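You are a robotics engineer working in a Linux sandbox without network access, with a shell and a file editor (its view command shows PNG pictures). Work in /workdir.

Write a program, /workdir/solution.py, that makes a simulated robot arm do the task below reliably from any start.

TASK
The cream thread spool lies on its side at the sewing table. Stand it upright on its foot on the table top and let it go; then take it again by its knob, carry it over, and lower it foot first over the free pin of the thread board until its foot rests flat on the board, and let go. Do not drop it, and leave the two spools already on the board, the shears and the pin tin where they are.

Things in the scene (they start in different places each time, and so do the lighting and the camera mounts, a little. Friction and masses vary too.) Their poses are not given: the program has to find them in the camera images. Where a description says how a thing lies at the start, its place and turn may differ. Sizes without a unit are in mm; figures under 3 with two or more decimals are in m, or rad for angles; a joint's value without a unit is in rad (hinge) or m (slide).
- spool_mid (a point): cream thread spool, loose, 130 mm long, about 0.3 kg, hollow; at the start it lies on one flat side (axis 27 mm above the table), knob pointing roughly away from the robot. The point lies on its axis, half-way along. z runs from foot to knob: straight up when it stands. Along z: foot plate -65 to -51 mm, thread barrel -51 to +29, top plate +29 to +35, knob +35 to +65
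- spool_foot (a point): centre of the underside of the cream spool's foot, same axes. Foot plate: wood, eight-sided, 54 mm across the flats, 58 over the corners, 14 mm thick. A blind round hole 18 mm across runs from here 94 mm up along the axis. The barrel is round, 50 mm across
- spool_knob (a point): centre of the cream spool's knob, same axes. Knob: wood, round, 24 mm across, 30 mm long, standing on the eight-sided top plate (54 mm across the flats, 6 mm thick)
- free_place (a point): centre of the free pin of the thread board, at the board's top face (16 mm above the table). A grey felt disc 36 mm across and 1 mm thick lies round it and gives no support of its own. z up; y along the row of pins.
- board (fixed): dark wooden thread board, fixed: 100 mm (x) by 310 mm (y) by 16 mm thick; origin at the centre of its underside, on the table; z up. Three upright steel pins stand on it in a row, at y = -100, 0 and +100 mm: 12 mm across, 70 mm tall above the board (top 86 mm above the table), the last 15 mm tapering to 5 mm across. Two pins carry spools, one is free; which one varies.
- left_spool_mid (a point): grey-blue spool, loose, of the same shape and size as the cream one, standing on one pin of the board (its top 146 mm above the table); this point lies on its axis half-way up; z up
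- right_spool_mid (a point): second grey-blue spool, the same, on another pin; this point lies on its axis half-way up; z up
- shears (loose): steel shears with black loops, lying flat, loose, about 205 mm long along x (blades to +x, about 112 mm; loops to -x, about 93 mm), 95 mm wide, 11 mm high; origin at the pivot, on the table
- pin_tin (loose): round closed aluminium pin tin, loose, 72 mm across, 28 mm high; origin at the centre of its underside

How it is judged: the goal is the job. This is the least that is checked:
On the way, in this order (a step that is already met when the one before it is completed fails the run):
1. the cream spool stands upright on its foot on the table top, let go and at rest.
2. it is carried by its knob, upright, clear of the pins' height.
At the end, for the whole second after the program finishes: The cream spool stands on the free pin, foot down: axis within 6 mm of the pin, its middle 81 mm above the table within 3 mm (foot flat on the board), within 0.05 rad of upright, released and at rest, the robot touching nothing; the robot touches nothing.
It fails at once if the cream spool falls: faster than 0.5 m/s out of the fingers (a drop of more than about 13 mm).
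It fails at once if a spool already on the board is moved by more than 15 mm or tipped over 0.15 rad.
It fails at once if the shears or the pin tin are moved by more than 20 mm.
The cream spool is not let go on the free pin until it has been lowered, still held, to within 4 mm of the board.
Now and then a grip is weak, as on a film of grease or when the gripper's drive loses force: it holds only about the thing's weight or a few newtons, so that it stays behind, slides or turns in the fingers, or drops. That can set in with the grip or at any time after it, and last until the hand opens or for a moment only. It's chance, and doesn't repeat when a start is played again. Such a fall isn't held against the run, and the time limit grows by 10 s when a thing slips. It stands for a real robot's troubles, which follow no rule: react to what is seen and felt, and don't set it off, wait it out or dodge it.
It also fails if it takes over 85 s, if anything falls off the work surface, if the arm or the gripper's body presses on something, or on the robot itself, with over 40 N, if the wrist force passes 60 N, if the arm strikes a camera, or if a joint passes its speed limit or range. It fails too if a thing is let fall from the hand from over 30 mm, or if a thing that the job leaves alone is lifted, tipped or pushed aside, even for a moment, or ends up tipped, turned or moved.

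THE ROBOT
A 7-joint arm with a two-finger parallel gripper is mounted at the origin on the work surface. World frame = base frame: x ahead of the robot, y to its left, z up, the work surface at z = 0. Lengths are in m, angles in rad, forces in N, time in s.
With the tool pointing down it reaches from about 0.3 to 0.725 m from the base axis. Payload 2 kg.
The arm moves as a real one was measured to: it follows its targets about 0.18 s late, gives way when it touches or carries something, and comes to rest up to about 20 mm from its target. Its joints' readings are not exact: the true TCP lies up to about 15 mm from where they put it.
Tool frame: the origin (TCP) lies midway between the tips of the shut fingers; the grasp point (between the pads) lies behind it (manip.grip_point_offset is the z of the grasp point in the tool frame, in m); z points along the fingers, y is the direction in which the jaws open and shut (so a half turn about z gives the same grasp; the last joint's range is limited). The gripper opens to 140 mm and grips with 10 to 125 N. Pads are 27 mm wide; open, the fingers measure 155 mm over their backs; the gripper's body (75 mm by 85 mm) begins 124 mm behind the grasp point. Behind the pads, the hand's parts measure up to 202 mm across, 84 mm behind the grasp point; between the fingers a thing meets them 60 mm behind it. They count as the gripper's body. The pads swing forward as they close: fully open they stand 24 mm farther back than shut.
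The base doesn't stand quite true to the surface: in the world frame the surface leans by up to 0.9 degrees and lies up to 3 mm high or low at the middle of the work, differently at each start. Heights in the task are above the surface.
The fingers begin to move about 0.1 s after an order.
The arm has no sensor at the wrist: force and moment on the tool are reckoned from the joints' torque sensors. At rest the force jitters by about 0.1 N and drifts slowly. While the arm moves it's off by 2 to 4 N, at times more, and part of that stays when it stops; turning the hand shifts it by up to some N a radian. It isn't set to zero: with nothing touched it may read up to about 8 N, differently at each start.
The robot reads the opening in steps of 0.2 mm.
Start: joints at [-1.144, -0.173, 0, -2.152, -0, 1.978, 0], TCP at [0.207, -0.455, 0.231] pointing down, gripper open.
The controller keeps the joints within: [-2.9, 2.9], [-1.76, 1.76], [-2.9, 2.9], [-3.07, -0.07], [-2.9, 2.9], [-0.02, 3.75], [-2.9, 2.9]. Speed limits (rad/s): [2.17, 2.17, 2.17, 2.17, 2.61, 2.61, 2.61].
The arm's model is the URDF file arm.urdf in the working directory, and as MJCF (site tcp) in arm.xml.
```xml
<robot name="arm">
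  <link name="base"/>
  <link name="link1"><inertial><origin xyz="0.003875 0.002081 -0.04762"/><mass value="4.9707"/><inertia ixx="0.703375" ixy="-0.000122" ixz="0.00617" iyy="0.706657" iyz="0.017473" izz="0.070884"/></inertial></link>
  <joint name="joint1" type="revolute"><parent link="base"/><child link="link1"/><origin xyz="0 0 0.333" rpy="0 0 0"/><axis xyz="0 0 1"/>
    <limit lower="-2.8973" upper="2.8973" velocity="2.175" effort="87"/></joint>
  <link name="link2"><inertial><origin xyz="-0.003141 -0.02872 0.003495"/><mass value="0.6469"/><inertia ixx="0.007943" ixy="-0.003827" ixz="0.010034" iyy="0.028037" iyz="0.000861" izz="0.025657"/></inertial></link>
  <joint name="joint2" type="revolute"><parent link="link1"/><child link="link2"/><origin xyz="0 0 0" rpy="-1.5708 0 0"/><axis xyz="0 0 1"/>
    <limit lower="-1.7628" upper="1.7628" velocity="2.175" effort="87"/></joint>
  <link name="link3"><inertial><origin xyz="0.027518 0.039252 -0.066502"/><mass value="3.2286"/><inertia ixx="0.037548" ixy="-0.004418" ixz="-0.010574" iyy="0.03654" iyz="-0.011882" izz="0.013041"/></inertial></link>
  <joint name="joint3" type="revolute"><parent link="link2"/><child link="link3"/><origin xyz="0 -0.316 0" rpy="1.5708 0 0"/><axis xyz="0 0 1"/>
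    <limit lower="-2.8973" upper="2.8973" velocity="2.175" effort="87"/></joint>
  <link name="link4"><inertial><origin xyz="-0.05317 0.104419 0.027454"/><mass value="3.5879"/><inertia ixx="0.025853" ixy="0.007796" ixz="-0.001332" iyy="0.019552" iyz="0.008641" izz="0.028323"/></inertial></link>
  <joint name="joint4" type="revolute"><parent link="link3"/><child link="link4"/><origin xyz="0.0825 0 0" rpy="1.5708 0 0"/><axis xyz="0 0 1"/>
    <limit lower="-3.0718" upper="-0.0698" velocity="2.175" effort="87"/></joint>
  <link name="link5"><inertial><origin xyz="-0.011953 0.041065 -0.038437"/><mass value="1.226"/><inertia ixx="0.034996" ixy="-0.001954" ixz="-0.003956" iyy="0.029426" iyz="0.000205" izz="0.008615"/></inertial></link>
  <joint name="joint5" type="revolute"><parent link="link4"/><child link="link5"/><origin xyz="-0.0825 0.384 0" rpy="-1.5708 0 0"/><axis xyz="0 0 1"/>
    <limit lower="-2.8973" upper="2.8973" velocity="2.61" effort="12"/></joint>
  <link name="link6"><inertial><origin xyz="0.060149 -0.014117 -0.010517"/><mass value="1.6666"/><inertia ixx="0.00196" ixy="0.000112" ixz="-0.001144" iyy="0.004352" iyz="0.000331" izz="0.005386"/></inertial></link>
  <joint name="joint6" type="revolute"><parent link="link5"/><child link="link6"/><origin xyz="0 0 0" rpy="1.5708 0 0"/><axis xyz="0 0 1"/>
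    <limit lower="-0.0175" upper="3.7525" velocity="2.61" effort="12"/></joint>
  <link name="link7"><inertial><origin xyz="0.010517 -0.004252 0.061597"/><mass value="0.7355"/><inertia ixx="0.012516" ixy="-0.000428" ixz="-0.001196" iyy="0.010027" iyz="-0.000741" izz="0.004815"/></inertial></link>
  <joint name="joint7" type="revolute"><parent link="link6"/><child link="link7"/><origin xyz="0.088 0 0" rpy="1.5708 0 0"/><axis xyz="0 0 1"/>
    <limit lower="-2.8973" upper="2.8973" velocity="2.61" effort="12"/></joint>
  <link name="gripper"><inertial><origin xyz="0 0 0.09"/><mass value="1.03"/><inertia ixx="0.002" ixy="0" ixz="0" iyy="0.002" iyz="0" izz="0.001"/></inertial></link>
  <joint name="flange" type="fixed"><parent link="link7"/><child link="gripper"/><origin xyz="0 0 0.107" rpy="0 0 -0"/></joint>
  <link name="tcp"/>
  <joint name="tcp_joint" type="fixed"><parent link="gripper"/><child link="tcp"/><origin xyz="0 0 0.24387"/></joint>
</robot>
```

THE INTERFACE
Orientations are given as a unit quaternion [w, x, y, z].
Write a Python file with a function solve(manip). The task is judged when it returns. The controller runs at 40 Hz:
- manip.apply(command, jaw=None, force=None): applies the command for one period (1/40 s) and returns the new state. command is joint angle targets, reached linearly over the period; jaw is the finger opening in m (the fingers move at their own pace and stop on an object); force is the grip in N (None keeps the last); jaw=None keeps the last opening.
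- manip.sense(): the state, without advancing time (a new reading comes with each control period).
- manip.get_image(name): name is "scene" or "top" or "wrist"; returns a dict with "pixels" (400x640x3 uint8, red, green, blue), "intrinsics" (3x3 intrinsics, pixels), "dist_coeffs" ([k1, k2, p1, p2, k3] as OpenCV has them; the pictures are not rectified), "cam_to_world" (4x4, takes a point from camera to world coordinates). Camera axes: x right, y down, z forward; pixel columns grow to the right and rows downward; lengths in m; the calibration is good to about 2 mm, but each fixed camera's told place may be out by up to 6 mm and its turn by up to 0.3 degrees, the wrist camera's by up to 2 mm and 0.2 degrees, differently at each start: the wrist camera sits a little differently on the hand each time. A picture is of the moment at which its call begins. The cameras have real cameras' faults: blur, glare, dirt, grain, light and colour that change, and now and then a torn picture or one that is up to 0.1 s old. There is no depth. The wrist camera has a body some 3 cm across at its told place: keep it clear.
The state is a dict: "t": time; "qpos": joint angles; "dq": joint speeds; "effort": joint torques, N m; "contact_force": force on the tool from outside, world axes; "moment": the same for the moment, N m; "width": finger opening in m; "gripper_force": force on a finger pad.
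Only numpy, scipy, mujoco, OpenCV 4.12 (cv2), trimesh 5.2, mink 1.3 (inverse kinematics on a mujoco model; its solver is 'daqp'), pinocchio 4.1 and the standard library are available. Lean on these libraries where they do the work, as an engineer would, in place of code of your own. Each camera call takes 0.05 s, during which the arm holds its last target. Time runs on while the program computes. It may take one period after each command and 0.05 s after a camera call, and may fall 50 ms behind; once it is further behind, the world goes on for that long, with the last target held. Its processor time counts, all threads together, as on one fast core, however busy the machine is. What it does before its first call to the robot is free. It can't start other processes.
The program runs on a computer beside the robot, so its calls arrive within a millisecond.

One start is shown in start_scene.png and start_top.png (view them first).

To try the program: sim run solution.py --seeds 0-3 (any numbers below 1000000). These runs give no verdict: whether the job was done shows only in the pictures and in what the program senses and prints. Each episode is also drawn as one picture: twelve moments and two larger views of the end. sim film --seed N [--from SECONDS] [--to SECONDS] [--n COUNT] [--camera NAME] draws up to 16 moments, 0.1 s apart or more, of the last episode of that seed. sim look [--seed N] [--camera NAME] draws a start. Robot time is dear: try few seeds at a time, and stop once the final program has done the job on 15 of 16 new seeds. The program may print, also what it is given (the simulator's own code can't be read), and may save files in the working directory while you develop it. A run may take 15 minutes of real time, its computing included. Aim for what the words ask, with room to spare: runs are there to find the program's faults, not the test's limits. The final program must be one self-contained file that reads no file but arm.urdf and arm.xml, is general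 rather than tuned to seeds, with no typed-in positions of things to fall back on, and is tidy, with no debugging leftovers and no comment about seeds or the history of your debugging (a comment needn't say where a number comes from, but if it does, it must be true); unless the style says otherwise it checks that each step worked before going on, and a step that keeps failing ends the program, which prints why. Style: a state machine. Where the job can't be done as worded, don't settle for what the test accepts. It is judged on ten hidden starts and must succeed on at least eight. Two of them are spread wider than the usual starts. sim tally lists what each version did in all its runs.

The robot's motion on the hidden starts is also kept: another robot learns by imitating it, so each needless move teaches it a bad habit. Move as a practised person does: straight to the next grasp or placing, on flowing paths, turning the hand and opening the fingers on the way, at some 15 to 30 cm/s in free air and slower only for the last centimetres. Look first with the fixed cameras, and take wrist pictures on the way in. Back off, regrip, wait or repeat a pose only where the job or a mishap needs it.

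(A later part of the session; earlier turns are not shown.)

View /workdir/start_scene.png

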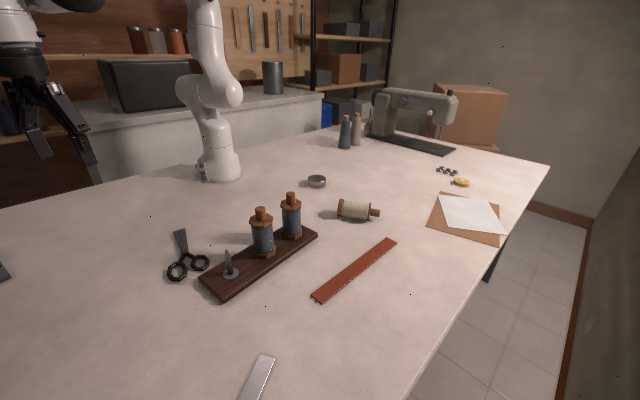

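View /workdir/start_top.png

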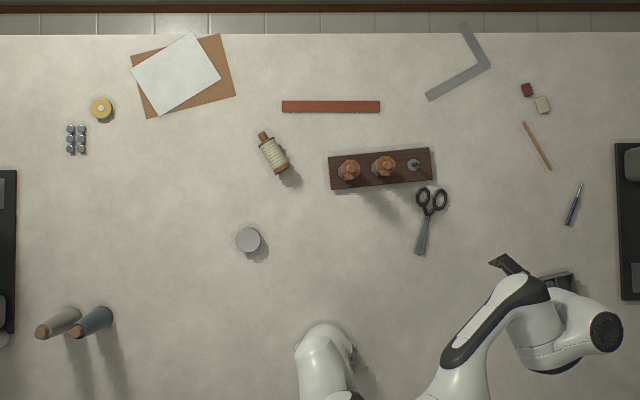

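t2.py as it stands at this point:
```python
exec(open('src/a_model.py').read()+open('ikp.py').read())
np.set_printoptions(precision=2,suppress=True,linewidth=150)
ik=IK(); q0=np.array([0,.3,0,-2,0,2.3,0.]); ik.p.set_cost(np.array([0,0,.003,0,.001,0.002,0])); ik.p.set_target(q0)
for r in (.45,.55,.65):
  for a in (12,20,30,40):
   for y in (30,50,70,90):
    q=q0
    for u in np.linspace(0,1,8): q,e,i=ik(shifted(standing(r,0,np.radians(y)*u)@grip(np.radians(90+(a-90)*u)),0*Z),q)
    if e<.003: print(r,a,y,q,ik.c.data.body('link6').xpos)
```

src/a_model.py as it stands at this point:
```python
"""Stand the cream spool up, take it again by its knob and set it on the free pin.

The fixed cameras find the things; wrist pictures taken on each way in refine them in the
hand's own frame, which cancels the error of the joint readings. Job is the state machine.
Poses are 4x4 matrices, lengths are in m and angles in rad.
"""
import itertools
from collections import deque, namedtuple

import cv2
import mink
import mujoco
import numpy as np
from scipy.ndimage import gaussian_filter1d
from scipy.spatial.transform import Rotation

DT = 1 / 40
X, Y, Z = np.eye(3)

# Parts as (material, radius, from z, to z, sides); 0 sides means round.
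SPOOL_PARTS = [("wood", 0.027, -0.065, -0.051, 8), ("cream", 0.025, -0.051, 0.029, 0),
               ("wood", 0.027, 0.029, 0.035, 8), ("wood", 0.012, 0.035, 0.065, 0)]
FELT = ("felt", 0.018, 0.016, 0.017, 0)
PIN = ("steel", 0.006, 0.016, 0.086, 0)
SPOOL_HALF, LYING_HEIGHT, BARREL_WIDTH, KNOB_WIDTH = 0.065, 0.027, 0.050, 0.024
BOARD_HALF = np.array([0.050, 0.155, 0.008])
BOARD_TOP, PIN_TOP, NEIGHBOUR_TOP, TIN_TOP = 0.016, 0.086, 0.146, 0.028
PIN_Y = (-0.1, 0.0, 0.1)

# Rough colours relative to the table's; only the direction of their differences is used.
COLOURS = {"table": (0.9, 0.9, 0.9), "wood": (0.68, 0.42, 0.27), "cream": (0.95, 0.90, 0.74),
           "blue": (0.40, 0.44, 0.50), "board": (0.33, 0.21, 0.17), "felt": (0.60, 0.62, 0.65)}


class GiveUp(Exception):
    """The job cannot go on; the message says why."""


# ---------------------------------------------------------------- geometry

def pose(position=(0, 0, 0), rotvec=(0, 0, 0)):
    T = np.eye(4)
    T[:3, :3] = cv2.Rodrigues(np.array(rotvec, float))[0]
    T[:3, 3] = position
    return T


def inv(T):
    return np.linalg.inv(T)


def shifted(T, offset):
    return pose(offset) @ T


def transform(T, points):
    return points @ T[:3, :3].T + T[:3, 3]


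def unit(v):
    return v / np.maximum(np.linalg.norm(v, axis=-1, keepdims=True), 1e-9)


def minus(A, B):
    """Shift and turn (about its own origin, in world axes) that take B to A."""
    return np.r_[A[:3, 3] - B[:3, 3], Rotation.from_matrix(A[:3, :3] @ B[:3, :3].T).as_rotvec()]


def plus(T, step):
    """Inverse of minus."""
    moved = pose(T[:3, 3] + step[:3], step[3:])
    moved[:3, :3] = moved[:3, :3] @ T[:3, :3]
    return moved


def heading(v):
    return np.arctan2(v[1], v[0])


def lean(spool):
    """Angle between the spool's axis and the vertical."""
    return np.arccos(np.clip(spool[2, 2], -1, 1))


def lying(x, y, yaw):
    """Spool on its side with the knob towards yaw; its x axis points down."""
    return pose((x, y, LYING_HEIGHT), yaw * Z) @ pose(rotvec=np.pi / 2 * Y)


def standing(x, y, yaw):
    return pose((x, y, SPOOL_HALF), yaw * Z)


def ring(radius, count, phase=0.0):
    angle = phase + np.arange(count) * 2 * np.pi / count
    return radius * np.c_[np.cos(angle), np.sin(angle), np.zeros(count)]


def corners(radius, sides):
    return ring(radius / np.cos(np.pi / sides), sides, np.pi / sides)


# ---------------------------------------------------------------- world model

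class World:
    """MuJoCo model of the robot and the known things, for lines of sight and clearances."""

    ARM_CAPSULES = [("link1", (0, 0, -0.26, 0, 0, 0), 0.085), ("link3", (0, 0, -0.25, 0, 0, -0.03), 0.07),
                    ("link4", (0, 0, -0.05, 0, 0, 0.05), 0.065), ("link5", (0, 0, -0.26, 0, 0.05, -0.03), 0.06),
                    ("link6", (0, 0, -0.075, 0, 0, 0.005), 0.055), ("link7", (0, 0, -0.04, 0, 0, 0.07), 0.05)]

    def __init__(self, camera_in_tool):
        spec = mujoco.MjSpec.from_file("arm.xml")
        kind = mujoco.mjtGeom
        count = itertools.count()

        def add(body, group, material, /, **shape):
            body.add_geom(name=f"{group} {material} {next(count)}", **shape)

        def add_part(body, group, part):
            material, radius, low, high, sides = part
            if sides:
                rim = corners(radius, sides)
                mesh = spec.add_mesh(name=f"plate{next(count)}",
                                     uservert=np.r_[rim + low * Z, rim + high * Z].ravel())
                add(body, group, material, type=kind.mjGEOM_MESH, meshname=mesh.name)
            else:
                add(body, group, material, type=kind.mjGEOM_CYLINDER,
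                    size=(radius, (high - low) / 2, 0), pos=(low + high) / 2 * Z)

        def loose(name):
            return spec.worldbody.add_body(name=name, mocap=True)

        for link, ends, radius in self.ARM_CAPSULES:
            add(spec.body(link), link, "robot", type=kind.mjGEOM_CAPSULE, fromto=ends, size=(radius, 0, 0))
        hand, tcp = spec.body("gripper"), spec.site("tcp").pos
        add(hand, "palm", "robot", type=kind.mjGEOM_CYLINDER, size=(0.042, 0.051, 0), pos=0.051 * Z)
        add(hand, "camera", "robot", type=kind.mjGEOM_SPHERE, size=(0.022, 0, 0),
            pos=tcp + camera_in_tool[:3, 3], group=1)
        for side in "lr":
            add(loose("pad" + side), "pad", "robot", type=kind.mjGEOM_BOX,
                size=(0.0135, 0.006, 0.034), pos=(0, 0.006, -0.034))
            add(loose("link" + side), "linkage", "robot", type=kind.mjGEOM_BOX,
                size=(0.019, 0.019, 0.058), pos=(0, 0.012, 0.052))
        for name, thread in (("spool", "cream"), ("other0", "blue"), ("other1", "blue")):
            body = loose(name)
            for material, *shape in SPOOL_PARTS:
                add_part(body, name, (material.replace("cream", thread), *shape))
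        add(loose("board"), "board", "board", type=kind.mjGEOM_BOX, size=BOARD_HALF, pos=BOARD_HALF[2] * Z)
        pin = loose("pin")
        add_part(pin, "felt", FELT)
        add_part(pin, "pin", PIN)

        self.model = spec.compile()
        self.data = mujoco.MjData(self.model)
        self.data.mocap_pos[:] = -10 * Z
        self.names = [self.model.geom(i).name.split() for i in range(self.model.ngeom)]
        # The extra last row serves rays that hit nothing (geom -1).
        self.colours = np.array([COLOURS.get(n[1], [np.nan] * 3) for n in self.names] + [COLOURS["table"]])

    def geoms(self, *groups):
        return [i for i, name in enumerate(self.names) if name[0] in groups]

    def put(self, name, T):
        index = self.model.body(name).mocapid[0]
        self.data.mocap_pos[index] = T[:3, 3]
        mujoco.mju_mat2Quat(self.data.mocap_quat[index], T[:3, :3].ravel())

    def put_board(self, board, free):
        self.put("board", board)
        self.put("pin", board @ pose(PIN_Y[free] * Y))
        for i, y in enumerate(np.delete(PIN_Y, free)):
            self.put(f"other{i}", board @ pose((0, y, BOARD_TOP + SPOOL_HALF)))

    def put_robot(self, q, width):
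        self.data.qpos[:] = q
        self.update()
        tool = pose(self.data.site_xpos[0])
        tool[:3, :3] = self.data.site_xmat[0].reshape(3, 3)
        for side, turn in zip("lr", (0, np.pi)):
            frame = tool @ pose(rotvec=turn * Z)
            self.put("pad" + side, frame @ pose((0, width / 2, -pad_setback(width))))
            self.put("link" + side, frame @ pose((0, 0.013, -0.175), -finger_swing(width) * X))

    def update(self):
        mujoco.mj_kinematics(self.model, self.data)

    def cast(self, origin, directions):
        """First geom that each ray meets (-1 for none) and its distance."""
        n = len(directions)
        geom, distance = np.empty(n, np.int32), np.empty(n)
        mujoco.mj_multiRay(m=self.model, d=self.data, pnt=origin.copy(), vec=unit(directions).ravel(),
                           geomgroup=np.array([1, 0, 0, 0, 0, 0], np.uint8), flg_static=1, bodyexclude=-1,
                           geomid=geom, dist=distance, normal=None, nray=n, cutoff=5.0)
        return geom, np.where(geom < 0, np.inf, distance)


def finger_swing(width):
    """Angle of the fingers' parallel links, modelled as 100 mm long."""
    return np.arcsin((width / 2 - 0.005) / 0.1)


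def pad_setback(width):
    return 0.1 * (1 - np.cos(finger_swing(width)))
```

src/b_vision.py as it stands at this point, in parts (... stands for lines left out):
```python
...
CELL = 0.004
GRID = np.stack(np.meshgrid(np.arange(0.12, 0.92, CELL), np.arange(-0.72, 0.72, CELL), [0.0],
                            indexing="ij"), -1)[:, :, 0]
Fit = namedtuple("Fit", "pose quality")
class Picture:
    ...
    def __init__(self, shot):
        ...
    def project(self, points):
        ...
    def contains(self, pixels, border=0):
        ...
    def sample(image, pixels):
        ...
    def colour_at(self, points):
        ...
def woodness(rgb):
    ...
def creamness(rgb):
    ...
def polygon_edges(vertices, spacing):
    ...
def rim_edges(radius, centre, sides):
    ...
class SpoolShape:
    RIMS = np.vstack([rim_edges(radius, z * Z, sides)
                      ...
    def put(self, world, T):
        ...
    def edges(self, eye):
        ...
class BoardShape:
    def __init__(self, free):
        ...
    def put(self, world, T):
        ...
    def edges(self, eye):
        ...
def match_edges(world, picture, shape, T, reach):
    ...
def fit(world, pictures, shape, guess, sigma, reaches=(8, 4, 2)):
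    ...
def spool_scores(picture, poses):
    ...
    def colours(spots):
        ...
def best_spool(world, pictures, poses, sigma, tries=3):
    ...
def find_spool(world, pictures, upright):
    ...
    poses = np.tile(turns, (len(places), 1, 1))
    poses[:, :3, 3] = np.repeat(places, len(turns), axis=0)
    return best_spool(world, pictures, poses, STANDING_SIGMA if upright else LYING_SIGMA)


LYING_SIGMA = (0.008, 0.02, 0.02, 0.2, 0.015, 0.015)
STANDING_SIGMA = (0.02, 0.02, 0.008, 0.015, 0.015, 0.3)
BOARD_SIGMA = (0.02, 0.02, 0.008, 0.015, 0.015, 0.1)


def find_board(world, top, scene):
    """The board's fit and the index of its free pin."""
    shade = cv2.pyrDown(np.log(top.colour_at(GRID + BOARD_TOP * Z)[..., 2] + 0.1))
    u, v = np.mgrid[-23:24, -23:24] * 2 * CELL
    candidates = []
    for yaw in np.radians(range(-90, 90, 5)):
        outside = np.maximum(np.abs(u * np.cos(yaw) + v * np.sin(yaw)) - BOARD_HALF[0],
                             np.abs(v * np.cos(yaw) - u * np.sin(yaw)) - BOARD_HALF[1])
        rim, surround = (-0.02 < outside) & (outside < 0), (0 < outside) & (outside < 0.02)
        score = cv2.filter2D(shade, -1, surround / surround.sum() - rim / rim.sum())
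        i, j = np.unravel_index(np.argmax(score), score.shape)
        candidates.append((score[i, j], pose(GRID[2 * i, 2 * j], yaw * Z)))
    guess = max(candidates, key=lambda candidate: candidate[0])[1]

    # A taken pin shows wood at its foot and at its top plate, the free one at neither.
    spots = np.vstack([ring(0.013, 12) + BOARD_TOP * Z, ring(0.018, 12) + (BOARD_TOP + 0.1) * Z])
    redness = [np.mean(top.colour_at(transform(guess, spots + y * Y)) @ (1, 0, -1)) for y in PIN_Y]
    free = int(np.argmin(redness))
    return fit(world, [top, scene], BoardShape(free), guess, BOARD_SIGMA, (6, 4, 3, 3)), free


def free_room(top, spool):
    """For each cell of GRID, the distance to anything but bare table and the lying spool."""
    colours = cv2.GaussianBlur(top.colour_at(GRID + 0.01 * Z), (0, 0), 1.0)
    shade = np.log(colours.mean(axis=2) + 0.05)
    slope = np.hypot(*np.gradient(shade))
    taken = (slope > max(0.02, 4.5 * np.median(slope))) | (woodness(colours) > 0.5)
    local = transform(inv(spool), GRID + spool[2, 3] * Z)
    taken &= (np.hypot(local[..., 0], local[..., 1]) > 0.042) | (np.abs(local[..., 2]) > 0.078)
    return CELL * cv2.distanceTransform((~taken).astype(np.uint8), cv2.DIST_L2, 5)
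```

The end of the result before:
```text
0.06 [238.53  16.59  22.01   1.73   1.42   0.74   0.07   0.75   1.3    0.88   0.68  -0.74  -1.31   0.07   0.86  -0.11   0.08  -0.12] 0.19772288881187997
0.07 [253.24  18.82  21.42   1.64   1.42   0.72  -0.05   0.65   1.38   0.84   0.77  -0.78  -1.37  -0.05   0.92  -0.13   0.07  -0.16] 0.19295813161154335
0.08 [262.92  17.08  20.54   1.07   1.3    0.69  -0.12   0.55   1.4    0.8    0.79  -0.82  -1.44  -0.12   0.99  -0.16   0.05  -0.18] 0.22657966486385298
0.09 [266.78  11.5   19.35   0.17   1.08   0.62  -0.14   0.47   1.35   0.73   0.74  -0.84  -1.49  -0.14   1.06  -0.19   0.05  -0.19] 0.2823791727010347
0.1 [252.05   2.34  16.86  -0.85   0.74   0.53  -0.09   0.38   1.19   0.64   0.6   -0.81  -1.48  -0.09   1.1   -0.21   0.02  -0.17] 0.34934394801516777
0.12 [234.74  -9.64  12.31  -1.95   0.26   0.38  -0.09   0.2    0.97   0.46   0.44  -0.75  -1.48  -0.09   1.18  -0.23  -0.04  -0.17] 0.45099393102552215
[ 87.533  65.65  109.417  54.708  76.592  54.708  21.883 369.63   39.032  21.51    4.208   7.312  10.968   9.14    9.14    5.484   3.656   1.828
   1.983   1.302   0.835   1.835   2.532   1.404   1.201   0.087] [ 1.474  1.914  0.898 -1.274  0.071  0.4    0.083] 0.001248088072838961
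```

```bash
cd /workdir; python - <<'E'
s=open('src/a_model.py').read()
s=s.replace('("link7", (0, 0, -0.04, 0, 0, 0.07), 0.05)','("link7", (0, 0, -0.04, 0, 0, 0.06), 0.048)')
s=s.replace('''size=(0.042, 0.051, 0), pos=0.051 * Z)
''','''size=(0.043, 0.051, 0), pos=0.051 * Z,
            group=CLEARANCE_ONLY)
        add(hand, "core", "robot", type=kind.mjGEOM_BOX, size=(0.022, 0.04, 0.043), pos=0.043 * Z)
        add(spec.worldbody, "table", "table", type=kind.mjGEOM_PLANE, size=(0, 0, 1), group=CLEARANCE_ONLY)
''').replace("3], group=1)","3], group=CLEARANCE_ONLY)")
s=s.replace('''            add(loose("link" + side), "linkage", "robot", type=kind.mjGEOM_BOX,
                size=(0.019, 0.019, 0.058), pos=(0, 0.012, 0.052))''','''            add(loose("link" + side), "linkage", "robot", type=kind.mjGEOM_BOX,
                size=(0.016, 0.022, 0.056), pos=(0, 0.016, 0.05))''')
s=s.replace("PIN_Y = (-0.1, 0.0, 0.1)\n","PIN_Y = (-0.1, 0.0, 0.1)\nCLEARANCE_ONLY = 1  # geom group that does not block lines of sight\n")
s=s.replace("from scipy.ndimage","from scipy.interpolate import CubicSpline\nfrom scipy.ndimage")
s=s.replace('''    def cast(self''','''    def gap(self, a, b):
        return mujoco.mj_geomDistance(self.model, self.data, a, b, 0.1, None)

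    def apart(self, these, those, margin):
        """Whether the two lists of geoms are at least margin apart."""
        centre, radius = self.data.geom_xpos, self.model.geom_rbound
        bound = np.linalg.norm(centre[these, None] - centre[those], axis=2) - radius[these, None] - radius[those]
        return all(self.gap(these[i], those[j]) >= margin for i, j in np.argwhere(bound < margin))

    def cast(self''')
s=s.replace('''class GiveUp(Exception):''','''class Mishap(Exception):
    """A step did not work; the message says what was seen or felt."""


class GiveUp(Exception):''')
open('src/a_model.py','w').write(s)
E
cat > src/c_motion.py <<'E'
# ---------------------------------------------------------------- motion

TURN_RADIUS = 0.2  # a turn of 1 rad counts as this much path
METRIC = np.repeat([1, TURN_RADIUS], 3)
CRUISE, CREEP, ACCELERATION, JOINT_SPEED = 0.27, 0.03, 0.7, 1.4
Path = namedtuple("Path", "distance poses joints")


class Kinematics:
    POSTURE = np.array([0, 0.3, 0, -2.0, 0, 2.3, 0])

    def __init__(self):
        self.model = mujoco.MjModel.from_xml_path("arm.xml")
        self.range = self.model.jnt_range.T.copy()
        self.model.jnt_range[3, 1] = -0.5  # the elbow is never stretched straight
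        self.configuration = mink.Configuration(self.model)
        self.tool_task = mink.FrameTask("tcp", "site", 1.0, 0.3, lm_damping=0.5)
        self.posture_task = mink.PostureTask(self.model, [0, 0, 0.006, 0, 0.002, 0.003, 0.001])
        self.posture_task.set_target(self.POSTURE)
        self.planning_limit = mink.ConfigurationLimit(self.model, min_distance_from_limits=0.18)
        self.tracking_limit = mink.ConfigurationLimit(self.model, min_distance_from_limits=0.08)

    def tool(self, q):
        self.configuration.update(q)
        return self.configuration.get_transform_frame_to_world("tcp", "site").as_matrix()

    def jacobian(self, q):
        self.configuration.update(q)
        J = np.zeros((6, 7))
        mujoco.mj_jacSite(self.model, self.configuration.data, J[:3], J[3:], 0)
        return J

    def _solve(self, T, q, tasks, limit, iterations):
        self.configuration.update(q)
        self.tool_task.set_target(mink.SE3.from_matrix(T))
        for _ in range(iterations):
            step = mink.solve_ik(self.configuration, tasks, 1.0, "daqp", damping=1e-4, limits=[limit])
            self.configuration.integrate_inplace(step, 1.0)
            if np.abs(step).max() < 0.02:
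                break
        return self.configuration.q

    def nearest(self, T, q):
        """Joints close to q that put the tool at, or as near as they can to, T."""
        return self._solve(T, q, [self.tool_task], self.tracking_limit, 3)

    def reach(self, T, q):
        """Well-postured joints for T, starting from q, or None if T is out of reach."""
        q = self._solve(T, q, [self.tool_task, self.posture_task], self.planning_limit, 15)
        return q if np.linalg.norm(METRIC * self.tool_task.compute_error(self.configuration)) < 0.002 else None


def rounded(waypoints, spacing=0.012):
    """Distances and poses along straight legs through the waypoints, with the corners rounded off.

    The first and last 20 mm stay straight.
    """
    corner = [METRIC * minus(T, waypoints[0]) for T in waypoints]
    corner = [corner[0]] + [b for a, b in zip(corner, corner[1:-1]) if np.linalg.norm(b - a) > 0.002] + [corner[-1]]
    legs = np.linalg.norm(np.diff(corner, axis=0), axis=1)
    cut = legs / 2
    cut[[0, -1]] = np.maximum(legs[[0, -1]] - 0.02, legs[[0, -1]] / 3)
    u = np.linspace(0, 1, 20)[:, None]
    points = [corner[0]]
    for i in range(1, len(corner) - 1):
        points.append(corner[i] + (1 - u) ** 2 * cut[i - 1] * unit(corner[i - 1] - corner[i])
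                      + u ** 2 * cut[i] * unit(corner[i + 1] - corner[i]))
    points = np.vstack(points + [corner[-1]])
    along = np.r_[0, np.cumsum(np.linalg.norm(np.diff(points, axis=0), axis=1) + 1e-7)]
    distance = np.linspace(0, along[-1], max(4, round(along[-1] / spacing)))
    steps = np.transpose([np.interp(distance, along, column) for column in points.T]) / METRIC
    return distance, [plus(waypoints[0], step) for step in steps]


class Arm:
    """Tracks joint references, making up for the arm's lag, joint friction and sag."""

    # Approximate response of the arm, fitted to a recorded test motion.
    DELAY, TIME_CONSTANT = 0.075, 0.1
    JOINT_STIFFNESS = np.diag([40, 30, 50, 25, 35, 25, 10.0])
    TOOL_STIFFNESS = np.diag([220, 220, 220, 17, 17, 17.0])
    FRICTION = np.array([1.1, 0.65, 0.35, 0.8, 1.15, 0.7, 0.55])

    def __init__(self, manip, kinematics):
        self.manip, self.kinematics = manip, kinematics
        self.state = manip.sense()
        self.trim, self.direction = np.zeros(7), np.zeros(7)
        self.forces = deque([np.array(self.state["contact_force"])], maxlen=3)
        self.idle_force = self.force
        self.rest_at(self.q)

    @property
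    def t(self):
        return self.state["t"]

    @property
    def q(self):
        return np.array(self.state["qpos"])

    @property
    def width(self):
        return self.state["width"]

    @property
    def tool(self):
        return self.kinematics.tool(self.q)

    @property
    def force(self):
        return np.mean(self.forces, axis=0)

    @property
    def deviation(self):
        """Where the tool is, relative to where its commands should have brought it by now."""
        return self.tool[:3, 3] - self.kinematics.tool(self.expected)[:3, 3]

    def rest_at(self, q):
        self.reference, self.expected = q.copy(), q.copy()
        self.sent = deque([np.r_[self.t, q]], maxlen=12)

    def step(self, reference, velocity, free_axes=0):
        """Run one control period. Errors along the first free_axes world axes are not fought."""
        before = self.t
        J = self.kinematics.jacobian(reference)
        error = self.expected - self.q
        error -= np.linalg.pinv(J)[:, :free_axes] @ J[:free_axes] @ error
        self.trim = np.clip(self.trim + 3.5 * DT * error, -0.09, 0.09)
        urge = np.clip((velocity + 3 * error) / 0.05, -0.5, 0.5)
        self.direction += urge - np.abs(urge) * self.direction
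        friction = np.linalg.solve(self.JOINT_STIFFNESS + J.T @ self.TOOL_STIFFNESS @ J,
                                   0.8 * self.FRICTION * self.direction)
        target = reference + self.TIME_CONSTANT * velocity
        low, high = self.kinematics.range
        self.command = np.clip(target + self.trim + friction + 0.4 * error, low + 0.03, high - 0.03)
        self.reference = reference
        self.state = self.manip.apply(self.command, jaw=self.jaw, force=GRIP_FORCE)
        self.forces.append(np.array(self.state["contact_force"]))

        self.sent.extend([np.r_[self.t - DT + 1e-6, self.sent[-1][1:]], np.r_[self.t, target]])
        times, *targets = np.transpose(self.sent)
        for t in np.arange(before + DT / 2, self.t, DT)[-20:]:
            delayed = np.array([np.interp(t - self.DELAY, times, joint) for joint in targets])
            self.expected += (1 - np.exp(-DT / self.TIME_CONSTANT)) * (delayed - self.expected)

    jaw = None

    def stay(self, free_axes=0):
        self.step(self.reference, np.zeros(7), free_axes)

    def set_jaw(self, opening):
        """Work the fingers and return once they have arrived or stopped on something."""
        self.jaw = opening
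        widths = []
        while len(widths) < 60 and abs(self.width - opening) > 0.004:
            self.stay(free_axes=3)
            widths.append(self.width)
            if len(widths) > 9 and np.ptp(widths[-4:]) < 0.0003:
                break


class Move:
    """Runs along a path, bending it smoothly towards a goal that may be corrected on the way."""

    def __init__(self, arm, path, creep=0.0, speed=CRUISE):
        """The last creep metres are taken slowly."""
        self.arm, self.path = arm, path
        self.spline = CubicSpline(path.distance, path.joints)
        self.length = path.distance[-1]
        self.position = self.speed = 0.0
        self.period = DT
        self.corrections = np.zeros((3, 6))

        self.marks = np.linspace(0, self.length, 200)
        limit = np.minimum(speed, JOINT_SPEED / (np.abs(self.spline(self.marks, 1)).max(axis=1) + 1e-9))
        limit = np.minimum(limit, np.sqrt(5.0 / (np.abs(self.spline(self.marks, 2)).max(axis=1) + 1e-9)))
        limit = np.minimum(limit, CREEP + 2.5 * np.maximum(self.length - creep - self.marks, 0))
        for i in range(len(limit) - 2, -1, -1):
            limit[i] = min(limit[i], np.sqrt(limit[i + 1] ** 2 + 2 * ACCELERATION * self.marks[1]))
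        self.limit = limit

    @property
    def remaining(self):
        return self.length - self.position

    @property
    def done(self):
        return self.remaining < 1e-4

    def correct(self, correction):
        self.corrections[0] = correction

    def step(self, stop_short=0.0, free_axes=0):
        """Advance one period, slowing so as to stop stop_short before the end."""
        arm, dt, first = self.arm, self.period, self.position == 0
        ahead = max(self.remaining - stop_short, 0)
        wanted = min(np.interp(self.position, self.marks, self.limit), np.sqrt(ACCELERATION * ahead), ahead / dt)
        self.speed = np.clip(wanted, self.speed - 2 * ACCELERATION * dt, self.speed + ACCELERATION * dt)
        self.position = min(self.position + self.speed * dt, self.length)
        for i in (1, 2):
            self.corrections[i] += (1 - np.exp(-dt / 0.13)) * (self.corrections[i - 1] - self.corrections[i])
        nominal = self.spline(self.position)
        reference = arm.kinematics.nearest(plus(arm.kinematics.tool(nominal), self.corrections[2]), nominal)
        before = arm.t
        arm.step(reference, (reference - arm.reference) / dt, free_axes)
        # Time spent on a picture is made up, so that the arm does not slow down for it.
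        self.period = DT if first else min(arm.t - before, 3 * DT)

    def halt(self):
        while self.speed > 0 and not self.done:
            self.step(stop_short=self.length)


E
python - <<'E'
s=open('/workdir/src/c_motion.py').read()
s=s.replace("    jaw = None\n\n","").replace("        self.state = manip.sense()\n","        self.state = manip.sense()\n        self.jaw = None\n")
s=s.replace("self.command = ","command = ").replace("self.command,","command,")
s=s.replace("        self.period = DT\n","")
s=s.replace("""        arm, dt, first = self.arm, self.period, self.position == 0
""","""        arm = self.arm
        # Time spent on a picture is made up, so that the arm does not slow down for it.
        dt = DT + min(arm.manip.sense()["t"] - arm.t, 2 * DT) * (self.position > 0)
""")
s=s.replace("""        before = arm.t
        arm.step""","        arm.step").replace("""        # Time spent on a picture is made up, so that the arm does not slow down for it.
        self.period = DT if first else min(arm.t - before, 3 * DT)
""","")
open('/workdir/src/c_motion.py','w').write(s)
E
cat > src/d_plan.py <<'E'
# ---------------------------------------------------------------- planning

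GRIP_FORCE = 60
BARREL_OPENING, WIDE_OPENING, KNOB_OPENING = 0.078, 0.105, 0.065
OVERRUN = 0.025  # a placing move goes on this far past the expected contact
KNOB_GRASP = pose(0.041 * Z, np.pi * X)


def barrel_grasp(tilt, flipped):
    """Tool in the lying spool's frame, leaning over its knob by tilt, with the pads between the plates."""
    along = 0.018 - 0.0135 / np.cos(tilt) - 0.013 * abs(np.tan(tilt))
    return pose(along * Z, (np.pi / 2 + tilt) * Y) @ pose(0.015 * Z, (0 if flipped else np.pi) * Z)


def levelled(spool):
    """The lying spool's frame, rolled about its axis until x points down."""
    return spool @ pose(rotvec=np.arctan2(-spool[2, 1], -spool[2, 0]) * Z)


def facing(spool, direction):
    """The standing spool's frame, turned about its axis until x points along direction."""
    return spool @ pose(rotvec=heading(direction @ spool[:3, :3]) * Z)


def raised(T, height):
    return shifted(T, max(height - T[2, 3], 0) * Z)


class Planner:
    """Chooses grasps, places and paths that are within reach and clear of everything."""

    def __init__(self, world, kinematics, room, board, free):
        self.world, self.kinematics, self.room = world, kinematics, room
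        self.board, self.free = board, free
        self.pin = transform(board, PIN_Y[free] * Y)
        self.bulk = world.geoms("linkage", "palm", "camera", "link7", "link6", "link5", "link4")
        self.hand = world.geoms("linkage", "palm", "camera", "link7", "link6")
        self.pads, self.spool = world.geoms("pad"), world.geoms("spool")
        self.tall, self.flat = world.geoms("other0", "other1", "pin"), world.geoms("board")
        self.trunk, (self.table,) = world.geoms("link1", "link3"), world.geoms("table")

    def room_at(self, points):
        cells = np.round((points[..., :2] - GRID[0, 0, :2]) / CELL).astype(int)
        return self.room[tuple(np.clip(cells, 0, np.array(self.room.shape) - 1).T)]

    def clear(self, q, width, carried, margin):
        """Whether the robot, and the spool if it is carried at the given pose, keep their distance."""
        world = self.world
        world.put_robot(q, width)
        if carried is not None:
            world.put("spool", carried)
        world.update()
        over_things = self.room_at(world.data.geom_xpos[self.bulk]) < world.model.geom_rbound[self.bulk] + 0.03
        moving = self.bulk + self.pads + (self.spool if carried is not None else [])
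        return (all(world.gap(self.table, geom) > 0.015 + TIN_TOP * over for geom, over in zip(self.bulk, over_things))
                and world.apart(moving, self.tall, margin) and world.apart(moving, self.flat, 0.002)
                and world.apart(self.hand, self.trunk, 0.02))

    def path(self, q, waypoints, width=None, held=None, margin=0.02, unchecked=0.0):
        """Path from q through the tool waypoints, or None.

        Given the fingers' width, it is checked for clearance except for its first step and its
        last unchecked metres; held is the spool's pose in the tool frame.
        """
        self.world.put_board(self.board, self.free)
        distance, poses = rounded([self.kinematics.tool(q)] + waypoints)
        joints = [q]
        for along, T in zip(distance[1:], poses[1:]):
            q = self.kinematics.reach(T, q)
            if q is None or np.abs(q - joints[-1]).max() > 0.25:
                return None
            if width and 0.02 < along <= distance[-1] - unchecked:
                if not self.clear(q, width, None if held is None else T @ held, min(margin, along / 4)):
                    return None
            joints.append(q)
        return Path(distance, poses, np.array(joints))

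    def route(self, q, rise, waypoints, heights, *args, **options):
        """Like path, but leaving upwards by at least rise and crossing at the first height that works."""
        start = self.kinematics.tool(q)
        for height in heights:
            over = [raised(shifted(start, rise * Z), height), raised(waypoints[0], height)]
            if path := self.path(q, over + waypoints[1:], *args, **options):
                return path
        return None

    def placings(self, tool, held, upright):
        """Spool poses on bare table, the least roundabout first."""
        spool = tool @ held
        places = GRID[::7, ::7].reshape(-1, 3)
        room, radius = self.room_at(places), np.linalg.norm(places, axis=1)
        local = np.abs(transform(inv(self.board), places)) - BOARD_HALF
        off_board = np.linalg.norm(np.maximum(local[:, :2], 0), axis=1)
        away = np.linalg.norm(places[:, :2] - spool[:2, 3], axis=1)
        cost = (away + 0.4 * np.linalg.norm(places - self.pin, axis=1) + 3 * np.maximum(0.09 - room, 0)
                + np.maximum(0.16 - off_board, 0) + np.maximum(radius - 0.62, 0))
        usable = (room > (0.06 if upright else 0.095)) & (off_board > 0.1) & (0.4 < radius)
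        usable &= radius < (0.68 if upright else 0.6)
        options = []
        for place, place_cost in zip(places[usable], cost[usable]):
            for bearing in np.radians(range(-180, 180, 15)):
                # The wrist cannot bend far enough to point a low hand straight away from the base.
                if (upright and abs(bearing) > 0.9) or (not upright and abs(bearing) < 1.7):
                    target = (standing if upright else lying)(*place[:2], heading(place) + bearing)
                    turn = np.arccos(np.clip((np.vdot(target[:3, :3], spool[:3, :3]) - 1) / 2, -1, 1))
                    options.append((place_cost + TURN_RADIUS * turn, target))
        return [target for _, target in sorted(options, key=lambda option: option[0])]

    def place(self, q, held, upright, tries=60):
        """Where to put down the spool that is held by its barrel, and the path there; or None."""
        start = self.kinematics.tool(q)
        self.world.put_board(self.board, self.free)
        for target in self.placings(start, held, upright)[:tries]:
            goal, end = target @ inv(held), q
            for share in (0.35, 0.7, 1.0):
                if end is not None:
                    end = self.kinematics.reach(plus(start, share * minus(goal, start)), end)
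            if end is None or not self.clear(end, WIDE_OPENING, None, 0.035):
                continue
            waypoints = [shifted(goal, 0.055 * Z), shifted(goal, -OVERRUN * Z)]
            if path := self.route(q, 0.0, waypoints, (0.105, 0.18, 0.25), BARREL_WIDTH, held, 0.03, OVERRUN):
                return target, path
        return None

    def pick(self, q, spool):
        """A grasp of the lying spool, the path to it and whether it can be stood up from that grasp.

        Where no grasp lets it be stood up, it is to be laid down in a better place first.
        """
        spool = levelled(spool)
        for upright, tilts, margin in ((True, (35, 28, 22, 16, 11), 0.02), (False, (0, -20, 20, -35), 0.008)):
            for flipped, tilt in itertools.product((False, True), np.radians(tilts)):
                grasp = barrel_grasp(tilt, flipped)
                goal = spool @ grasp
                seed = self.kinematics.POSTURE.copy()
                seed[0] = heading(goal[:3, 3])
                seed[6] = np.clip((seed[0] - heading(goal[:3, 0]) + np.pi) % (2 * np.pi) - np.pi, -2.7, 2.7)
                end = self.kinematics.reach(goal, seed)
                self.world.put_board(self.board, self.free)
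                if end is None or not self.clear(end, BARREL_OPENING, None, margin):
                    continue
                path = self.route(q, 0.0, [shifted(goal, 0.11 * Z), goal], (0.1, 0.19, 0.25), BARREL_OPENING,
                                  margin=margin)
                if path and (placing := self.place(path.joints[-1], inv(grasp), upright)):
                    return grasp, path, placing[0]
        raise GiveUp("the spool lies where no grasp is within reach and clear of the board")


E
python - <<'E'
s=open('/workdir/src/b_vision.py').read()
a=s.index("    return fit(world, [top, scene], BoardShape"); b=s.index("def free_room")
s=s[:a]+"    return fit(world, [top], BoardShape(free), guess, BOARD_SIGMA * ON_TABLE, (5, 3, 2)), free\n\n\n"+s[b:]
s=s.replace("def find_board(world, top, scene)","def find_board(world, top)")
s=s.replace("BOARD_SIGMA = (0.02, 0.02, 0.008, 0.015, 0.015, 0.1)","BOARD_SIGMA = np.array([0.02, 0.02, 0.008, 0.015, 0.015, 0.1])\nON_TABLE = np.array([1, 1, 0.1, 0.1, 0.1, 1])")
open('/workdir/src/b_vision.py','w').write(s)
E
cat > t4.py <<'E'
exec(''.join(open(f'src/{n}.py').read() for n in ('a_model','b_vision','c_motion','d_plan')))
import pickle,time,glob
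cv2.setNumThreads(1); np.set_printoptions(precision=2,suppress=True,linewidth=190)
w=World(pose((-.066,.0086,-.2235))); k=Kinematics()
s,ims=pickle.load(open('data/st_0.pk','rb')); out=[]
for i in range(20,68):
    sh=dict(ims['top']); sh['pixels']=cv2.imread(f'looks/top_{i}.png')[...,::-1]; sh['cam_to_world']=sh['cam_to_world'].copy(); sh['cam_to_world'][1,3]=.035
    w.put_robot(s['qpos'],.14); w.put('spool',pose(-9*Z)); top=Picture(sh)
    b,free=find_board(w,top); sp=find_spool(w,[top],False); room=free_room(top,sp.pose)
    P=Planner(w,k,room,b.pose,free); t=time.time()
    im=np.clip(top.colour_at(GRID+.01*Z)[...,::-1]*190,0,255).astype(np.uint8); im[room==0]=im[room==0]//2+np.uint8([100,0,0])
    c=lambda p:tuple(int(a) for a in ((p[:2]-GRID[0,0,:2])/CELL)[::-1])
    cv2.circle(im,c(P.pin),3,(0,255,0),-1); cv2.line(im,c(sp.pose[:3,3]),c(transform(sp.pose,.065*Z)),(0,0,255),2)
    try:
        g,path,tg=P.pick(s['qpos'],sp.pose); dt=time.time()-t; _,p2=P.place(path.joints[-1],inv(g),lean(tg)<.1)
        print(i,'%.2f %.2f r=%.2f'%(b.quality,sp.quality,np.hypot(*sp.pose[:2,3])),'pin %.2f'%np.hypot(*P.pin[:2]),'tilt',round(np.degrees(-np.arcsin(g[2,2]))),'flip',g[1,1]>0,lean(tg)<.1,'len %.2f %.2f zmax %.2f'%(path.distance[-1],p2.distance[-1],max(T[2,3] for T in p2.poses)),p2.joints[-1],'%.2fs'%dt)
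        cv2.circle(im,c(tg[:3,3]),7,(0,200,255),-1); cv2.line(im,c(tg[:3,3]),c(transform(tg@g,-.3*Z)),(0,0,0),2)
    except GiveUp as e: print(i,e,sp.pose[:3,3],time.time()-t)
    out.append(im[::-1,::-1][:,40:320])
cv2.imwrite('m.png',np.vstack([np.hstack(out[i*6:i*6+6]) for i in range(8)]))
E
python t4.py
```

View /workdir/m.png

```text
20 0.95 0.85 r=0.64 pin 0.58 tilt 28 flip False True len 0.96 0.45 zmax 0.11 [ 0.04  0.57  0.08 -2.07  1.38  2.08 -2.57] 0.15s
21 1.00 0.97 r=0.60 pin 0.56 tilt 35 flip False True len 0.53 0.46 zmax 0.10 [ 0.35  0.41 -0.03 -2.26 -1.35  2.17  2.57] 0.12s
22 1.00 0.99 r=0.59 pin 0.49 tilt 35 flip False True len 0.79 0.47 zmax 0.10 [-0.25  0.62  0.1  -1.9   1.04  2.02 -2.44] 0.15s
23 0.74 0.98 r=0.53 pin 0.64 tilt 35 flip False True len 0.51 0.50 zmax 0.10 [-0.6   0.37  0.04 -2.33  1.35  2.17 -2.6 ] 0.12s
24 0.98 0.97 r=0.53 pin 0.51 tilt 35 flip False True len 0.79 0.47 zmax 0.10 [ 0.62  0.22 -0.02 -2.57 -1.33  2.14  2.72] 0.32s
25 0.87 0.93 r=0.69 pin 0.46 tilt 16 flip False True len 0.56 0.53 zmax 0.11 [ 0.36  0.84 -0.13 -1.74 -1.13  1.74  2.56] 0.25s
26 0.93 0.93 r=0.62 pin 0.55 tilt 28 flip False True len 0.60 0.49 zmax 0.11 [-1.07  0.44  0.08 -2.29  1.06  1.92 -2.72] 0.31s
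27 0.87 0.95 r=0.53 pin 0.47 tilt 35 flip False True len 0.83 0.43 zmax 0.10 [ 0.98  0.4  -0.03 -2.28 -1.35  2.17  2.58] 0.12s
28 0.93 0.94 r=0.54 pin 0.63 tilt 35 flip False True len 0.52 0.47 zmax 0.10 [-0.74  0.4   0.04 -2.28  1.35  2.17 -2.58] 0.11s
29 0.81 1.00 r=0.49 pin 0.50 tilt 35 flip False True len 0.49 0.47 zmax 0.10 [-0.72  0.34  0.03 -2.38  1.35  2.16 -2.63] 0.13s
30 0.98 0.98 r=0.58 pin 0.55 tilt 35 flip False True len 0.47 0.45 zmax 0.10 [ 0.25  0.33 -0.   -2.4  -1.36  2.15  2.64] 0.12s
31 0.95 0.96 r=0.65 pin 0.55 tilt 28 flip False True len 0.85 0.48 zmax 0.11 [ 0.59  0.47 -0.06 -2.24 -1.38  2.06  2.65] 0.14s
32 1.00 0.91 r=0.68 pin 0.64 tilt 16 flip False True len 0.96 0.53 zmax 0.11 [ 0.81  0.67 -0.1  -2.06 -1.42  1.88  2.71] 0.40s
33 1.00 0.97 r=0.63 pin 0.61 tilt 28 flip False True len 0.90 0.45 zmax 0.11 [ 1.08  0.55 -0.06 -2.1  -1.38  2.07  2.58] 0.13s
34 0.94 0.98 r=0.52 pin 0.45 tilt 35 flip False True len 0.58 0.47 zmax 0.10 [-0.61  0.47  0.06 -2.16  1.33  2.18 -2.51] 0.10s
35 1.00 0.96 r=0.51 pin 0.57 tilt 35 flip False True len 0.91 0.45 zmax 0.10 [-0.22  0.33  0.   -2.39  1.36  2.15 -2.63] 0.14s
36 1.00 0.96 r=0.45 pin 0.67 tilt 35 flip False True len 0.67 0.45 zmax 0.10 [-0.82  0.54  0.06 -2.04  1.06  2.01 -2.51] 0.21s
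37 0.99 0.89 r=0.50 pin 0.58 tilt 35 flip False True len 0.72 0.45 zmax 0.10 [ 0.71  0.5  -0.06 -2.11 -1.33  2.18  2.48] 0.12s
38 0.47 0.99 r=0.64 pin 0.65 tilt 28 flip False True len 0.49 0.49 zmax 0.11 [-0.86  0.48  0.06 -2.23  1.38  2.06 -2.65] 0.12s
39 the spool lies where no grasp is within reach and clear of the board [0.62 0.07 0.02] 0.020308494567871094
40 0.95 0.98 r=0.53 pin 0.53 tilt 35 flip False True len 0.75 0.47 zmax 0.10 [ 0.58  0.22 -0.04 -2.57 -1.33  2.15  2.72] 0.20s
41 1.00 0.99 r=0.57 pin 0.48 tilt 35 flip False True len 0.63 0.45 zmax 0.10 [-0.55  0.51  0.07 -2.09  1.32  2.19 -2.47] 0.11s
42 0.96 0.98 r=0.53 pin 0.60 tilt 35 flip False True len 0.57 0.48 zmax 0.10 [-0.59  0.52  0.07 -2.07  1.32  2.19 -2.46] 0.12s
43 1.00 0.96 r=0.59 pin 0.50 tilt 35 flip False True len 0.51 0.46 zmax 0.10 [ 0.17  0.59 -0.08 -1.95 -1.05  2.02  2.46] 0.14s
44 1.00 0.91 r=0.58 pin 0.63 tilt 35 flip False True len 0.50 0.47 zmax 0.10 [ 0.32  0.27  0.01 -2.48 -1.35  2.14  2.68] 0.11s
45 0.92 0.97 r=0.57 pin 0.43 tilt 35 flip False True len 0.65 0.46 zmax 0.10 [-0.47  0.45  0.06 -2.19  1.34  2.18 -2.52] 0.12s
46 0.96 0.93 r=0.62 pin 0.47 tilt 35 flip False True len 0.62 0.48 zmax 0.10 [-0.5   0.56  0.09 -2.    1.3   2.2  -2.43] 0.21s
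47 0.93 0.99 r=0.69 pin 0.59 tilt 35 flip False True len 0.80 0.44 zmax 0.10 [-0.79  0.52  0.07 -2.07  1.06  2.02 -2.52] 0.22s
48 0.91 0.92 r=0.53 pin 0.62 tilt 35 flip False True len 0.63 0.47 zmax 0.10 [-0.91  0.25  0.26 -2.53  0.98  2.07 -2.72] 0.33s
49 0.98 0.99 r=0.64 pin 0.51 tilt 35 flip False True len 0.70 0.45 zmax 0.10 [-0.67  0.33  0.02 -2.4   1.35  2.16 -2.63] 0.12s
50 1.00 0.98 r=0.66 pin 0.55 tilt 22 flip False True len 0.53 0.49 zmax 0.11 [-0.82  0.62  0.09 -2.07  1.41  1.98 -2.64] 0.13s
51 0.94 0.96 r=0.67 pin 0.62 tilt 22 flip False True len 0.93 0.44 zmax 0.11 [ 1.14  0.62 -0.08 -2.07 -1.41  1.97  2.64] 0.14s
52 0.95 0.97 r=0.61 pin 0.54 tilt 35 flip False True len 0.79 0.45 zmax 0.10 [ 0.75  0.25  0.01 -2.53 -1.34  2.14  2.7 ] 0.15s
53 0.94 0.90 r=0.68 pin 0.50 tilt 16 flip False True len 0.94 0.51 zmax 0.11 [ 0.74  0.71 -0.11 -1.99 -1.42  1.89  2.67] 0.23s
54 0.93 0.99 r=0.58 pin 0.47 tilt 35 flip False True len 0.74 0.42 zmax 0.10 [ 0.73  0.62 -0.09 -1.9  -1.04  2.01  2.44] 0.13s
55 0.90 0.91 r=0.69 pin 0.49 tilt 16 flip False True len 0.94 0.49 zmax 0.11 [-0.61  0.86  0.13 -1.71  1.13  1.74 -2.55] 0.17s
56 0.77 0.86 r=0.63 pin 0.50 tilt 28 flip False True len 0.58 0.49 zmax 0.11 [-0.66  0.48  0.06 -2.23  1.38  2.06 -2.65] 0.12s
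57 0.91 0.99 r=0.62 pin 0.54 tilt 35 flip False True len 0.55 0.46 zmax 0.10 [-0.92  0.24 -0.01 -2.54  1.34  2.14 -2.71] 0.11s
58 0.97 0.90 r=0.58 pin 0.64 tilt 35 flip False True len 0.88 0.48 zmax 0.10 [ 0.71  0.33 -0.03 -2.39 -1.35  2.16  2.63] 0.16s
59 0.99 0.94 r=0.54 pin 0.58 tilt 35 flip False True len 0.93 0.45 zmax 0.10 [-0.17  0.44  0.04 -2.21  1.35  2.17 -2.54] 0.13s
60 0.95 0.83 r=0.64 pin 0.57 tilt 22 flip False True len 0.98 0.47 zmax 0.11 [-0.3   0.57  0.06 -2.16  1.41  1.96 -2.69] 0.14s
61 1.00 0.97 r=0.55 pin 0.52 tilt 35 flip False True len 0.90 0.46 zmax 0.10 [ 1.18  0.44 -0.04 -2.22 -1.35  2.17  2.54] 0.15s
62 0.89 0.92 r=0.58 pin 0.59 tilt 35 flip False True len 0.98 0.47 zmax 0.10 [ 0.28  0.47  0.06 -2.15  1.33  2.18 -2.51] 0.13s
63 1.00 1.00 r=0.64 pin 0.62 tilt 35 flip False True len 0.89 0.46 zmax 0.10 [ 0.68  0.38 -0.04 -2.31 -1.35  2.17  2.59] 0.13s
64 1.00 0.96 r=0.65 pin 0.46 tilt 28 flip False True len 0.94 0.50 zmax 0.11 [ 0.8   0.46 -0.06 -2.27 -1.38  2.05  2.67] 0.14s
65 1.00 0.92 r=0.56 pin 0.63 tilt 28 flip False True len 0.71 0.42 zmax 0.11 [ 0.79  0.48 -0.05 -2.22 -1.08  1.91  2.69] 0.15s
66 1.00 0.98 r=0.59 pin 0.43 tilt 35 flip False True len 0.78 0.43 zmax 0.10 [ 0.85  0.33 -0.01 -2.39 -1.36  2.15  2.63] 0.15s
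67 0.95 0.99 r=0.49 pin 0.55 tilt 35 flip False True len 0.76 0.44 zmax 0.10 [ 1.01  0.36 -0.01 -2.35 -1.36  2.16  2.61] 0.12s
```

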